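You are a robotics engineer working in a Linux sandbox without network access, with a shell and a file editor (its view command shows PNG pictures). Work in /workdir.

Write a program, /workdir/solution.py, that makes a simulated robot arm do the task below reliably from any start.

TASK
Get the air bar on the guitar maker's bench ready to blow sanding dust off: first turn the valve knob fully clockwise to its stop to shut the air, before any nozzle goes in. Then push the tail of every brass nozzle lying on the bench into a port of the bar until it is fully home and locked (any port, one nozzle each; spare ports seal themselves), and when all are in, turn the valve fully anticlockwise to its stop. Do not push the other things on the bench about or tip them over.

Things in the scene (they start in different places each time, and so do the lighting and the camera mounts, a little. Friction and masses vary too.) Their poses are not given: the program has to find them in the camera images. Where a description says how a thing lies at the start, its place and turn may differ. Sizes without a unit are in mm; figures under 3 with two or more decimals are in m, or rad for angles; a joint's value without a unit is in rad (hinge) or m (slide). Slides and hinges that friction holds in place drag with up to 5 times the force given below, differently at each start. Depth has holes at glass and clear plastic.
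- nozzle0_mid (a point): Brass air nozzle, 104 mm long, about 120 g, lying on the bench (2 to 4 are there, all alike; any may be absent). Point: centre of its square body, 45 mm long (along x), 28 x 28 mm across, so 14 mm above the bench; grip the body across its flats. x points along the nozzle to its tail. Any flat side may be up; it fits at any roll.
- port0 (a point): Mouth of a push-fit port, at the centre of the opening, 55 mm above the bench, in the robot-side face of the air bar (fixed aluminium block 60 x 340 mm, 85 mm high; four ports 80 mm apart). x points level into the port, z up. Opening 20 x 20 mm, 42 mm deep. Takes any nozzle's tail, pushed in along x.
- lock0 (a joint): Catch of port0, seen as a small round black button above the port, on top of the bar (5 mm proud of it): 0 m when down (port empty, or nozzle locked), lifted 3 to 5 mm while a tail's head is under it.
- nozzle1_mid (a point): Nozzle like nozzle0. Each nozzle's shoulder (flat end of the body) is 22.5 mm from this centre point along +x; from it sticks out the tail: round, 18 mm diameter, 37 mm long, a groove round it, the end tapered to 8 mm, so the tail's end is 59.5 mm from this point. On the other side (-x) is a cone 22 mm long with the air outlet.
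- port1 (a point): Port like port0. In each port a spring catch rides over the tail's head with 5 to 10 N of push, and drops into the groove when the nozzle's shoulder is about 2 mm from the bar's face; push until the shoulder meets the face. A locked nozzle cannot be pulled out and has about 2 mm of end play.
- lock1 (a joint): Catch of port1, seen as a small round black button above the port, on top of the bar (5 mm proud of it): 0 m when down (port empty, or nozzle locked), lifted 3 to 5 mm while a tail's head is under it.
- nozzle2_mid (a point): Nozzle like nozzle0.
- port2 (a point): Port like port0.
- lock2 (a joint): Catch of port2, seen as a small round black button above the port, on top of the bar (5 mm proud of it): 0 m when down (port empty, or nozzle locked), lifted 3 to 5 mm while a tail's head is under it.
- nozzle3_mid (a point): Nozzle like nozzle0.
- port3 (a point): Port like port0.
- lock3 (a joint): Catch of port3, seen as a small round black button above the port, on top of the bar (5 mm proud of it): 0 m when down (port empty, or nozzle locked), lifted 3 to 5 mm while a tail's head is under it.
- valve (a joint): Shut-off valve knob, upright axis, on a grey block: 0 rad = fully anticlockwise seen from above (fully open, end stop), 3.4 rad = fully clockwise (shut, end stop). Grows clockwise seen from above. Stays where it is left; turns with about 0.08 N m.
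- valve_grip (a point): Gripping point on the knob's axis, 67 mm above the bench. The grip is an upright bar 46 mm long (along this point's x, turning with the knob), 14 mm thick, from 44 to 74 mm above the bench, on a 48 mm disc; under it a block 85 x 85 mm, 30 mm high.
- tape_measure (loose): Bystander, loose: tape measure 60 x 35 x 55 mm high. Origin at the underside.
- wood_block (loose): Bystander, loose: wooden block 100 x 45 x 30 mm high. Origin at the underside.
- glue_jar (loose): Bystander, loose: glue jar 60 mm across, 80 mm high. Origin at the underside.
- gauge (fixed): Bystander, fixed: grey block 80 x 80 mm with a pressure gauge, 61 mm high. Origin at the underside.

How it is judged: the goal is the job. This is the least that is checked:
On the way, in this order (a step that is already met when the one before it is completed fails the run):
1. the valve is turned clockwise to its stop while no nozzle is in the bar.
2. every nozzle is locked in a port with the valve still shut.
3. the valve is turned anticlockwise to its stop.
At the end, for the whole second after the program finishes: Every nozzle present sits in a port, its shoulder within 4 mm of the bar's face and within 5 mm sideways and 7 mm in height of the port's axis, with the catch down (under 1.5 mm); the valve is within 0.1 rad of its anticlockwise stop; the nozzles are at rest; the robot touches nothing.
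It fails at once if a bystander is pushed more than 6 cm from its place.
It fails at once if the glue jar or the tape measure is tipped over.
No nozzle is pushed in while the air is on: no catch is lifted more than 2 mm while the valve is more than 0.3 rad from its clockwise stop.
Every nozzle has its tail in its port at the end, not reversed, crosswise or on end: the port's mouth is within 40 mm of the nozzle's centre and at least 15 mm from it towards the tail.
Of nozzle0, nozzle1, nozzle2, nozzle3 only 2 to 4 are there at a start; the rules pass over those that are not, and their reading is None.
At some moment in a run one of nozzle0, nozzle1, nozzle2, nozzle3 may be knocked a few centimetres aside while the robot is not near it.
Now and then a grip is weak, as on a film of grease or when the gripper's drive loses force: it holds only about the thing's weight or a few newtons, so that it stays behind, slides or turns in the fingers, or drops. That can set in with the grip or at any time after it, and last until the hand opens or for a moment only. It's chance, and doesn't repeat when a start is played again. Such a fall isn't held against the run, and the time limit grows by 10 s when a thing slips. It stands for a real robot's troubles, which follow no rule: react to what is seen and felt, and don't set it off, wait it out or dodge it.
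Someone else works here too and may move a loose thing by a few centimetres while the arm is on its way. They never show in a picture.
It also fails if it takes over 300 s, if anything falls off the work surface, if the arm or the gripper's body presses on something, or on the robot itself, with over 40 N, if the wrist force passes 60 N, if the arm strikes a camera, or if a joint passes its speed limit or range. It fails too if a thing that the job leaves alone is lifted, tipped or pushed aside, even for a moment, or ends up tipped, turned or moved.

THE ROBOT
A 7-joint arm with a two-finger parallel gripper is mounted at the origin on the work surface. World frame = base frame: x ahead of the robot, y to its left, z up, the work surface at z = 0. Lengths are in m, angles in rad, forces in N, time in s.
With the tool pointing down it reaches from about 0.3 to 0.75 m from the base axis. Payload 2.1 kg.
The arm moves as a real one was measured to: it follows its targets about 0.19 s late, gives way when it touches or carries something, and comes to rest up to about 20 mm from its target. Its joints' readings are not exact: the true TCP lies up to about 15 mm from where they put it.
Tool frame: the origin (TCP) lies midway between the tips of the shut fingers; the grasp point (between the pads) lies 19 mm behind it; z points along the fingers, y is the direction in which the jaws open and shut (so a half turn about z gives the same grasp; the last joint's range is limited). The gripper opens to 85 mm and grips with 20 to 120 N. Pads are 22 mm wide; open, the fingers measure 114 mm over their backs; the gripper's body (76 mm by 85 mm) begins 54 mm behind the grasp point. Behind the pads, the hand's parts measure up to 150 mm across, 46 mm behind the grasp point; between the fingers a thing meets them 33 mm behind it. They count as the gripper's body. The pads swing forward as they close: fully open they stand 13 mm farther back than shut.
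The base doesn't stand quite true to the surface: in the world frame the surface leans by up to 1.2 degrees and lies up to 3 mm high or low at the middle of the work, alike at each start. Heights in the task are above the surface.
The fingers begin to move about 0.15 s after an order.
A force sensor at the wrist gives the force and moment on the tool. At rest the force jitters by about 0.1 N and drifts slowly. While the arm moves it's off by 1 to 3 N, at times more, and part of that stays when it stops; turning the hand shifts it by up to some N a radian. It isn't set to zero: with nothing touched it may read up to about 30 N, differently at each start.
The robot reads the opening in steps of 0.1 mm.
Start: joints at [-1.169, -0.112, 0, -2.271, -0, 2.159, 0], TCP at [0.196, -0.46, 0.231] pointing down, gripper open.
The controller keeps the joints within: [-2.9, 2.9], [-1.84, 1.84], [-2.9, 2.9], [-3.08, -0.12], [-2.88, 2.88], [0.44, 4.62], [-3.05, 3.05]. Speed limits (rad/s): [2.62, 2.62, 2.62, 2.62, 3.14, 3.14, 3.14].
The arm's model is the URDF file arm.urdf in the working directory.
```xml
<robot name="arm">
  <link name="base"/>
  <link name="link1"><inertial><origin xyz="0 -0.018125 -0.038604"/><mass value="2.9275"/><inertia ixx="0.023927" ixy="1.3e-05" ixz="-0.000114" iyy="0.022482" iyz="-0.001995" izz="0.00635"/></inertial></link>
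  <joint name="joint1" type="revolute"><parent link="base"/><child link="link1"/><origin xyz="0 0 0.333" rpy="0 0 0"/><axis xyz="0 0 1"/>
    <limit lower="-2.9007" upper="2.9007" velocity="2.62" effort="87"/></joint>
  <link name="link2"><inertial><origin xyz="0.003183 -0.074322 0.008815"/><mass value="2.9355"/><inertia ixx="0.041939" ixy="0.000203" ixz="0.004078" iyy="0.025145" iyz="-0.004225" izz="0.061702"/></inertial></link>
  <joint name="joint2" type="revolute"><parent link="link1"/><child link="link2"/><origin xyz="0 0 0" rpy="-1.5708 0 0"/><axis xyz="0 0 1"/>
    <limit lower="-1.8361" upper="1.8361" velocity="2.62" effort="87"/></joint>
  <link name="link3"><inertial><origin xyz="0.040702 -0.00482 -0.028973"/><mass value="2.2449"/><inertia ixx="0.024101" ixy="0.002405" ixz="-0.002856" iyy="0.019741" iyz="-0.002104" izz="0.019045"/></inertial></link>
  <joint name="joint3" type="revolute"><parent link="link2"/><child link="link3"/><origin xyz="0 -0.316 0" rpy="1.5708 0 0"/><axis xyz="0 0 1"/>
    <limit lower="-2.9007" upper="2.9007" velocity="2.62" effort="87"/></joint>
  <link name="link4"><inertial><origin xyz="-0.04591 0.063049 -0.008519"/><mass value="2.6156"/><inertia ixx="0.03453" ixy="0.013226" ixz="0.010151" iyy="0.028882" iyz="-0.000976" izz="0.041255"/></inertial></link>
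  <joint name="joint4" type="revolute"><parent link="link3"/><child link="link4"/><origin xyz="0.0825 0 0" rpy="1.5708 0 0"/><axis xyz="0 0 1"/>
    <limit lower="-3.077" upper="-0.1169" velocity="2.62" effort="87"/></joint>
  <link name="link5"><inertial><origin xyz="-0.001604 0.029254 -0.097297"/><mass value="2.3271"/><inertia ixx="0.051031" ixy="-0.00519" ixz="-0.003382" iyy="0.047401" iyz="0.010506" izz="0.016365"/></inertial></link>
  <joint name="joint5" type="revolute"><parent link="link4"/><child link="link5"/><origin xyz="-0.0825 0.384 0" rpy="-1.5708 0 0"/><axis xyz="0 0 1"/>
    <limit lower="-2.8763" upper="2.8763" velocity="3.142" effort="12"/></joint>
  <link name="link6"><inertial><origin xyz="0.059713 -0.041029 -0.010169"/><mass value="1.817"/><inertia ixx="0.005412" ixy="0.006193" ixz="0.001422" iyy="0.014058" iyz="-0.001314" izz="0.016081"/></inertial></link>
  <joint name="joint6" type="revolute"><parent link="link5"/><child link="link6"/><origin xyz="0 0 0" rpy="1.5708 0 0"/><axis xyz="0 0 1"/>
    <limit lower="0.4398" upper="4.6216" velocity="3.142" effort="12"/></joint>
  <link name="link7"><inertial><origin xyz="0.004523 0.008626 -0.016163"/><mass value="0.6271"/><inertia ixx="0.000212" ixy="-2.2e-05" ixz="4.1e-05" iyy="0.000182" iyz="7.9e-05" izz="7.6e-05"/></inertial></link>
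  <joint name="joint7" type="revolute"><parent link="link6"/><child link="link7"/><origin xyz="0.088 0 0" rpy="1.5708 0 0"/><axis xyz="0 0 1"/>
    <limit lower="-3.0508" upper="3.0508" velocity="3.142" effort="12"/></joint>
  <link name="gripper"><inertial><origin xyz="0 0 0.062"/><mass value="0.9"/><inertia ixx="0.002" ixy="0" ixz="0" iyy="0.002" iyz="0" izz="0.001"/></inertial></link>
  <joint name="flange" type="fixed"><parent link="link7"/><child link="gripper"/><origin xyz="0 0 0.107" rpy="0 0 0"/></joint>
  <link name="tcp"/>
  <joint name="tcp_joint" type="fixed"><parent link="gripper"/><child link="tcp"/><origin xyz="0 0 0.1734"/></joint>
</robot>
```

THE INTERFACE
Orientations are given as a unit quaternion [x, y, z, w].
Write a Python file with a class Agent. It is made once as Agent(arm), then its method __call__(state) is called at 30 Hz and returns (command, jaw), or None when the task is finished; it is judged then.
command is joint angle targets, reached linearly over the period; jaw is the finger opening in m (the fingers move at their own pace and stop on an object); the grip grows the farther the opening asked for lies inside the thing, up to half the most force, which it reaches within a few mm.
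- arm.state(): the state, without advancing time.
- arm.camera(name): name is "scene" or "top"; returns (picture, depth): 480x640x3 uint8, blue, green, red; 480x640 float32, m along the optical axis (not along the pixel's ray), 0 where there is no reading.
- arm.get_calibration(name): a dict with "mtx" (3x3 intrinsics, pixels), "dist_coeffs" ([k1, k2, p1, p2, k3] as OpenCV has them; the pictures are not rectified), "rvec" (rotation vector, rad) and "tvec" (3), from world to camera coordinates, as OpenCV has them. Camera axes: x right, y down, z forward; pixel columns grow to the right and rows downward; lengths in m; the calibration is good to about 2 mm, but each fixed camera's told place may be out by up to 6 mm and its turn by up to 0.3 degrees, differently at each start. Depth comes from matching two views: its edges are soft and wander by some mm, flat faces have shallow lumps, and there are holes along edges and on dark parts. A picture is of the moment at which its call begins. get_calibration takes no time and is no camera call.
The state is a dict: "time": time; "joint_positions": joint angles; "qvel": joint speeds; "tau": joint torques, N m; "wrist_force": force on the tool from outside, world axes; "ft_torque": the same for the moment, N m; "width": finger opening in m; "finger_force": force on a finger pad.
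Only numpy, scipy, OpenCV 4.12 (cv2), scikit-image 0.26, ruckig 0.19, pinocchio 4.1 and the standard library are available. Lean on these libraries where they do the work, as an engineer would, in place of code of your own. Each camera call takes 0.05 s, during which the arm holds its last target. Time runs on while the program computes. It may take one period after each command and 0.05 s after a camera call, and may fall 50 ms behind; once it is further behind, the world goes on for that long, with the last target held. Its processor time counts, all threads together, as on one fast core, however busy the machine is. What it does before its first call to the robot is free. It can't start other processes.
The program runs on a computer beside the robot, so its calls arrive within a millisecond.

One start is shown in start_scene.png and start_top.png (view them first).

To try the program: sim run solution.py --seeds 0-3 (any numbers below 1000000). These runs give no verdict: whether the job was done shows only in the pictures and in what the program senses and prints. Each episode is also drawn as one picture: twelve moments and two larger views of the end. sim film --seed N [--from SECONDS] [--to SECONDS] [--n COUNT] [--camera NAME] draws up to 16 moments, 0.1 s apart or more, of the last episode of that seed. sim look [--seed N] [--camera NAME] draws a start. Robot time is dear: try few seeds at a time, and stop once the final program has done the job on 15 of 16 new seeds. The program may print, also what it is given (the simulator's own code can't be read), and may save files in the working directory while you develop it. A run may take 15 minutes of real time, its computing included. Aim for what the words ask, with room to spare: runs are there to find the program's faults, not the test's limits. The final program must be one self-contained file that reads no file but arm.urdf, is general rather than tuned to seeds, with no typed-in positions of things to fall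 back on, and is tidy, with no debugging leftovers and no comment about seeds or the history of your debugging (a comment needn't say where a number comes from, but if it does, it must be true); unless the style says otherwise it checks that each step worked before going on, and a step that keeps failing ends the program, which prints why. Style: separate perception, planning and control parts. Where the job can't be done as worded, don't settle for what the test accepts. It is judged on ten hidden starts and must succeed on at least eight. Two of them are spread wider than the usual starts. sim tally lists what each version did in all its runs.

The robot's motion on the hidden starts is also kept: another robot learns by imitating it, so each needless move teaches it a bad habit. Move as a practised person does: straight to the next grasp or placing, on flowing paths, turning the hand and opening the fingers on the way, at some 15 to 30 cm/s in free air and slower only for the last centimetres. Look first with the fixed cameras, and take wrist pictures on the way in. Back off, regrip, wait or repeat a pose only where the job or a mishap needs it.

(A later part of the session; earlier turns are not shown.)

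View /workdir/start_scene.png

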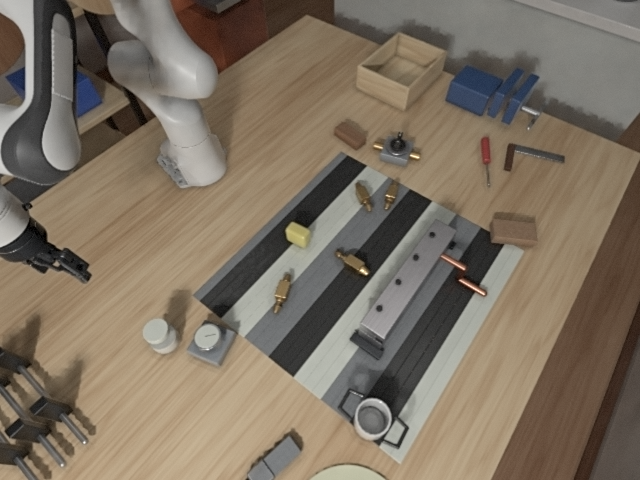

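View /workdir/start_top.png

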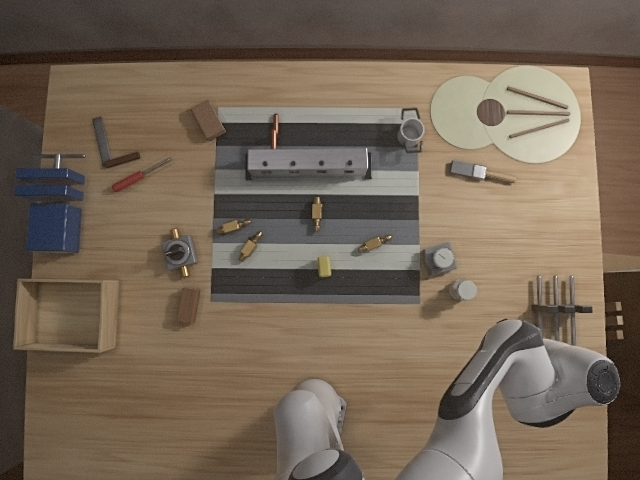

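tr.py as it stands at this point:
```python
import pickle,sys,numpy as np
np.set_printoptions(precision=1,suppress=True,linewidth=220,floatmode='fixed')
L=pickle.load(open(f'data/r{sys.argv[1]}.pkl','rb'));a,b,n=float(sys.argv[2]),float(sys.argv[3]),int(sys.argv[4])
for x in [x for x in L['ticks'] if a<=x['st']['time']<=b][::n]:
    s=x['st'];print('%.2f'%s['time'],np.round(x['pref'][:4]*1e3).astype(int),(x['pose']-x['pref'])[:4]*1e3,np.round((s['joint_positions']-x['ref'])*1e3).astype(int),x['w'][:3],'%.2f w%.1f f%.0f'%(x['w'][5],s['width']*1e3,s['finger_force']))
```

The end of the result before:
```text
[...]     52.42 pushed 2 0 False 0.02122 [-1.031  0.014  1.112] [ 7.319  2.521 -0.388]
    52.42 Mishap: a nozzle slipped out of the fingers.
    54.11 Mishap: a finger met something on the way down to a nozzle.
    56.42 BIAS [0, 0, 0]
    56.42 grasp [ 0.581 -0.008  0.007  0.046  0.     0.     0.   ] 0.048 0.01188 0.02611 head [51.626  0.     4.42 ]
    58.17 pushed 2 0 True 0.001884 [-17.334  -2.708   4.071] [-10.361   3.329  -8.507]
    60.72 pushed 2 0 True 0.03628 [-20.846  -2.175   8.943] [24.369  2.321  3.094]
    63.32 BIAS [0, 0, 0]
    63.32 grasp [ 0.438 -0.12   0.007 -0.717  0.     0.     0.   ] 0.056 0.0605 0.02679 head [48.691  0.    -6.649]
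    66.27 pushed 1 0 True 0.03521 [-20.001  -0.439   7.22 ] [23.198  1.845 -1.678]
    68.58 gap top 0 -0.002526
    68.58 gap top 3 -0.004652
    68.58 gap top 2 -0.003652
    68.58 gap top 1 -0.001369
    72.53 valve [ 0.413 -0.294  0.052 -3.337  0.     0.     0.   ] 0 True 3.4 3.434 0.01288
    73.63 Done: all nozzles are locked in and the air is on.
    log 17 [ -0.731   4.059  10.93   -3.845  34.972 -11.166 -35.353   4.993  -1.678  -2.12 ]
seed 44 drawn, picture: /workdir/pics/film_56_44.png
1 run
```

```bash
cd /workdir; python3 tr.py 17 24.0 29 4; echo; python3 tr.py 17 52.8 56.5 3; sim film --seed 44 --from 22 --to 28 --n 8
```

```bash
cd /workdir; cp $(ls -t pics/part* | head -1) v.png
```

View /workdir/v.png

```text
24.00 [ 541  198   11 1912] [-3.6 -1.4 -3.8  1.2] [-1  3  0 -7  2  4 -4] [ 4.1 -0.5  2.3] 0.07 w26.7 f62
24.13 [ 541  198   11 1912] [ 0.3  0.0 -1.2  1.2] [-1  3  0  0  2  4 -4] [3.9 0.1 2.8] 0.09 w32.6 f0
24.27 [ 541  198   11 1912] [2.3 0.7 0.2 1.1] [-1  3  0  4  2  4 -4] [ 4.1 -0.3  2.5] 0.06 w52.3 f0
24.40 [ 541  198   12 1912] [ 2.2  0.7 -0.8  1.1] [-1  5  0  4  2  6 -4] [ 4.3 -0.0  2.7] 0.06 w56.0 f0
24.53 [ 541  198   21 1912] [ 2.4  0.8 -8.2  1.2] [-1 21  0  6  2 20 -3] [ 4.3 -0.3  0.9] 0.06 w56.0 f0
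24.67 [ 541  198   42 1912] [  2.9   0.8 -17.2   1.2] [-1 41  0  8  0 38 -2] [ 4.3 -0.6  1.3] 0.07 w56.0 f0
24.80 [ 541  198   71 1912] [  2.8   0.6 -21.5   1.4] [-1 47  0  4 -2 48 -1] [ 4.8 -0.4  2.3] 0.05 w56.0 f0
24.93 [ 541  198   97 1912] [  1.3  -0.2 -18.3   1.5] [-1 36  0 -4 -3 41  0] [ 4.0 -0.3  3.2] 0.05 w56.0 f0
25.07 [ 541  198  112 1912] [-0.8 -1.2 -9.8  1.5] [-1 15  0 -8 -3 22  0] [ 5.2 -0.6  3.9] 0.06 w56.0 f0
25.20 [ 541  198  115 1912] [-1.2 -1.4 -1.5  1.5] [-1 -1  0 -6 -4  4  0] [4.1 0.4 3.3] 0.07 w56.0 f0
25.33 [ 541  198  115 1912] [-0.5 -1.2  0.5  1.5] [-1 -3  0 -3 -4  1  0] [ 4.3 -0.4  2.6] 0.06 w56.0 f0
25.62 [ 545  193  114 1944] [  9.0   5.7   9.9 -31.6] [  6 -30  -1 -36  -3  80  39] [ 2.3 12.5  7.8] 0.16 w56.0 f0
25.75 [ 570  198  162 1936] [0.0 0.0 0.0 0.0] [   5  -72   -5 -139   -4  188    4] [1.8 1.6 9.2] 0.02 w56.0 f0
25.88 [ 570  198  163 1936] [-32.1  -6.8 -19.6  11.0] [   5  -77    2 -174   -1  125   -2] [-6.2 -0.8 -4.7] 0.01 w56.0 f0
26.02 [ 570  198  166 1936] [-20.6  -5.5 -19.7   6.0] [  2  -2   2 -48  -1   2  -2] [ 0.6  0.4 -0.4] -0.01 w56.0 f0
26.15 [ 570  198  166 1936] [ 7.0 -0.7 -2.8 -1.6] [ -3  27  -2  34  -1 -15  -2] [ 2.5 -0.2  1.7] 0.00 w56.0 f0
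26.28 [ 570  198  163 1936] [ 7.6 -0.1  6.8 -1.0] [ -2   7  -2  27  -1 -14  -2] [ 0.3 -0.5  1.3] -0.01 w56.0 f0
26.42 [ 570  198  149 1936] [-3.3 -1.8 11.3  2.3] [  0 -22  -1   2  -1 -30  -2] [-1.4  0.5  0.7] 0.00 w56.0 f0
26.55 [ 570  198  129 1936] [-5.8 -2.0 11.5  3.2] [  0 -28   0  -6   0 -31  -3] [-0.9 -0.1 -1.3] 0.00 w56.0 f0
26.68 [ 570  198  117 1936] [-1.7 -0.5  5.8  2.6] [  0 -12   0  -1   0 -14  -3] [-0.5 -0.0 -1.2] 0.01 w56.0 f0
26.82 [ 570  198  115 1936] [-0.1  0.2  0.1  2.3] [ 0  0  0  0  0  0 -2] [-0.1 -0.5 -1.3] 0.00 w56.0 f0
27.24 [ 403  139  115 1938] [166.9  58.6  -0.6   0.7] [  -1  460    0  623  -10 -164    6] [ 0.0 -0.1  0.2] 0.00 w56.0 f0
27.38 [ 561  195  118 1934] [0.0 0.0 0.0 0.0] [ -1  -9  -1 -17   7  24  -7] [ 6.4  2.8 11.0] 0.02 w56.0 f0
27.51 [ 561  195  119 1934] [-25.3 -12.9 -39.6 -10.2] [ -2  20  -9 -81  19  62 -14] [-3.3 -2.1 -8.4] -0.01 w56.0 f0
27.64 [ 561  195  122 1934] [  0.7  -1.1 -28.9  -2.9] [-2 57  1  3 -9 40  9] [ 2.2  0.5 -2.8] -0.01 w56.0 f0
27.77 [ 561  195  122 1934] [12.3  9.1 11.8 -0.3] [  1  12   8  49  -5 -22  11] [1.1 2.1 2.5] 0.02 w56.0 f0
27.91 [ 561  195  118 1934] [ 3.1  1.6 24.9 -7.0] [  1 -38   0  13   2 -37   6] [-0.6  0.5  3.5] 0.00 w56.0 f0
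28.04 [ 561  195  115 1934] [-6.2 -5.1  3.9 -9.0] [  0 -25  -5 -25   2  -2   3] [-1.0  0.2 -2.1] -0.01 w56.0 f0
28.44 [ 340  118  115 1929] [227.1  81.8   0.9   3.7] [  -3  647    3  812  -12 -159    5] [0.7 0.3 1.7] 0.01 w56.0 f0
28.57 [ 567  199  118 1931] [-3.2 -2.0 -1.0 -9.5] [ -2 -16  -2 -32  11  30  -2] [-10.4  -1.6  -2.1] 0.03 w56.0 f0
28.71 [ 567  199  120 1931] [ 24.1  -7.1 -17.6 -28.8] [ -6  72 -19  56  10  33  -2] [ 4.2 -2.0 -0.7] -0.01 w56.0 f0
28.84 [ 567  199  122 1931] [  9.0   2.4 -15.5   4.0] [-5 57  4 46 -5 -3 -2] [ 1.5  0.5 -0.6] -0.01 w56.0 f0
28.98 [ 567  199  122 1931] [-2.9 12.1  3.8 19.1] [ 8 -3 13  7 -5 -8  4] [-0.1  2.5  2.6] 0.01 w56.0 f0

52.83 [617  -2  81 153] [  0.5   0.1 -18.2  -1.8] [ -1  30   1 -10   0  47   2] [ 0.1 -0.4 -0.2] -0.00 w44.0 f0
52.92 [617  -2  98 153] [  1.0  -0.1 -14.5  -1.8] [ -2  22   1 -11  -1  41   2] [0.9 0.3 1.2] 0.01 w44.0 f0
53.02 [617  -2 110 153] [ 2.1 -0.3 -6.3 -1.9] [-2 10  1 -5 -1 24  2] [0.7 0.8 3.5] -0.01 w44.0 f0
53.12 [617  -2 115 153] [ 1.8 -0.4  0.3 -2.0] [-2  0  1 -1 -1  8  2] [0.9 0.3 3.3] -0.02 w44.0 f0
53.23 [617  -2 115 153] [ 1.0 -0.4  1.9 -2.0] [-2 -3  1  0 -1  2  2] [ 0.7 -0.2  1.8] -0.00 w44.0 f0
53.33 [617  -2 115 153] [ 0.4 -0.4  0.3 -2.0] [-2  0  1  0 -1  2  2] [1.2 0.3 1.9] -0.00 w44.0 f0
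53.58 [349   0 115 113] [272.8  -2.0   4.0  34.6] [  14  708    1  878  -85 -117   47] [-0.2  0.5 -6.0] 0.02 w44.0 f0
53.67 [336  -2 114  72] [298.2  -3.1  33.7  56.6] [  36  654    0  805 -125   64   78] [5.6 5.9 4.7] 0.07 w44.0 f0
53.77 [598 -12 152  93] [-26.4  -3.6  -5.4 -15.4] [  19 -131   -9 -233  -16  220   15] [-13.3  -0.5   4.5] 0.05 w54.6 f0
53.88 [598 -12 153  93] [-52.8  -9.7 -23.5 -23.1] [ -15 -104  -11 -219   40  112  -43] [-5.3 -2.9 -3.1] 0.06 w56.0 f0
53.98 [598 -12 155  93] [-35.7 -11.6 -23.1  -4.8] [-21 -28  -6 -97  12  17 -31] [ 1.1 -3.4  0.6] 0.01 w56.0 f0
54.08 [598 -12 156  93] [ -6.4  -2.3 -12.6   4.4] [ -7  22   6   4 -15 -14   5] [2.4 0.9 0.6] -0.01 w56.0 f0
54.17 [598 -12 156  93] [12.4 10.0 -0.0 10.8] [ 12  32   8  46 -13 -10  18] [3.1 1.7 2.9] -0.03 w56.0 f0
54.27 [598 -12 153  93] [10.4 10.6  7.6  7.4] [ 14  10   5  34  -4 -11  15] [1.6 2.1 2.4] -0.01 w56.0 f0
54.38 [598 -12 143  93] [-0.3 -0.4 12.4  0.7] [  2 -18  -3   9  -3 -27   3] [-0.9 -1.6  2.3] 0.00 w56.0 f0
54.48 [598 -12 129  93] [-6.3 -9.9 13.1 -3.9] [-13 -31  -4  -6  -6 -32  -5] [-1.0 -2.2  1.0] 0.00 w56.0 f0
54.58 [598 -12 119  93] [-5.0 -9.0  8.9 -4.6] [-12 -24  -3  -8  -6 -20  -4] [-0.4 -1.7  0.3] -0.01 w56.0 f0
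54.67 [598 -12 115  93] [-1.3 -1.1  2.6  4.0] [-1 -9  0 -6 -4 -1 -2] [-0.3 -0.4  0.6] -0.02 w56.0 f0
54.77 [598 -12 115  93] [ 0.1  5.4 -0.4 12.9] [ 9 -1  1 -4 -3  6 -2] [-0.5  1.3  0.7] -0.01 w56.0 f0
55.03 [492 -10 115  90] [107.5  -4.6   0.7   1.4] [  -4  271    1  389  -13 -112   17] [0.8 0.2 1.8] -0.01 w56.0 f0
55.18 [329  -6 115  69] [260.0 -12.4   3.2  12.6] [ -27  722    1  856   59 -131  -71] [-5.5 -0.4 -6.6] 0.12 w56.0 f0
55.28 [398  -6 111  54] [173.8 -10.1  15.6  15.9] [ -38  400    1  535  100  -82 -127] [-2.2 -3.5 -0.1] 0.02 w50.2 f0
55.38 [560  -7 102  47] [-9.1 -0.7  9.3  5.9] [-14 -55   0 -60  61  33 -67] [-2.8  1.7  4.2] -0.02 w48.0 f0
55.48 [581  -8  86  46] [-23.3   1.3  11.5  -1.4] [  2 -60   0 -47   1 -48   3] [12.7 -1.1  0.8] 0.07 w48.0 f0
55.58 [581  -8  67  46] [-16.0   6.4  38.2   5.9] [  12 -131    2  -90  -13   -2   19] [-5.3  1.0  3.5] 0.00 w48.0 f0
55.68 [581  -8  47  46] [-14.8   6.6  48.6   4.6] [  10 -146    3  -82   -6  -33   13] [-2.0  0.9  3.6] 0.00 w48.0 f0
55.78 [581  -8  30  46] [-4.5  1.3 39.2 -0.6] [  0 -96   2 -30   3 -54   0] [0.6 0.1 2.3] 0.01 w48.0 f0
55.88 [581  -8  17  46] [ 4.0 -4.2 16.9 -6.6] [ -7 -29   0   8   4 -32  -4] [-0.5 -1.2 -1.2] 0.01 w48.0 f0
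55.98 [581  -8  10  46] [ 4.3 -3.5 -5.0 -5.3] [-5 20 -1 17  4  4 -4] [-0.4 -0.8 -2.2] 0.01 w48.0 f0
56.08 [581  -8   8  46] [ 3.7 -1.2 -8.9  2.3] [ 0 26 -2 14  0 15 -4] [-0.9 -1.0 -0.9] -0.01 w48.0 f0
56.18 [581  -8   7  46] [5.5 1.2 1.4 6.2] [ 3  4 -1  9  0  7 -4] [-0.9 -0.6 -0.2] 0.01 w48.0 f0
56.28 [581  -8   7  46] [4.8 2.1 9.7 7.5] [  3 -15   1   4   0  -8  -4] [-1.1 -0.9  1.3] 0.01 w37.2 f0
56.38 [581  -8   7  46] [ 3.9  1.9 11.2  6.7] [  3 -21   1   0   0  -9  -4] [-0.4 -0.9  2.4] 0.00 w26.1 f60
56.48 [581  -8   7  46] [ 3.8  1.8 10.6  6.3] [  3 -20   1  -1   0  -7  -3] [-3.3 -0.3 12.9] 0.01 w26.1 f62
picture: /workdir/pics/part_1_44.png
```

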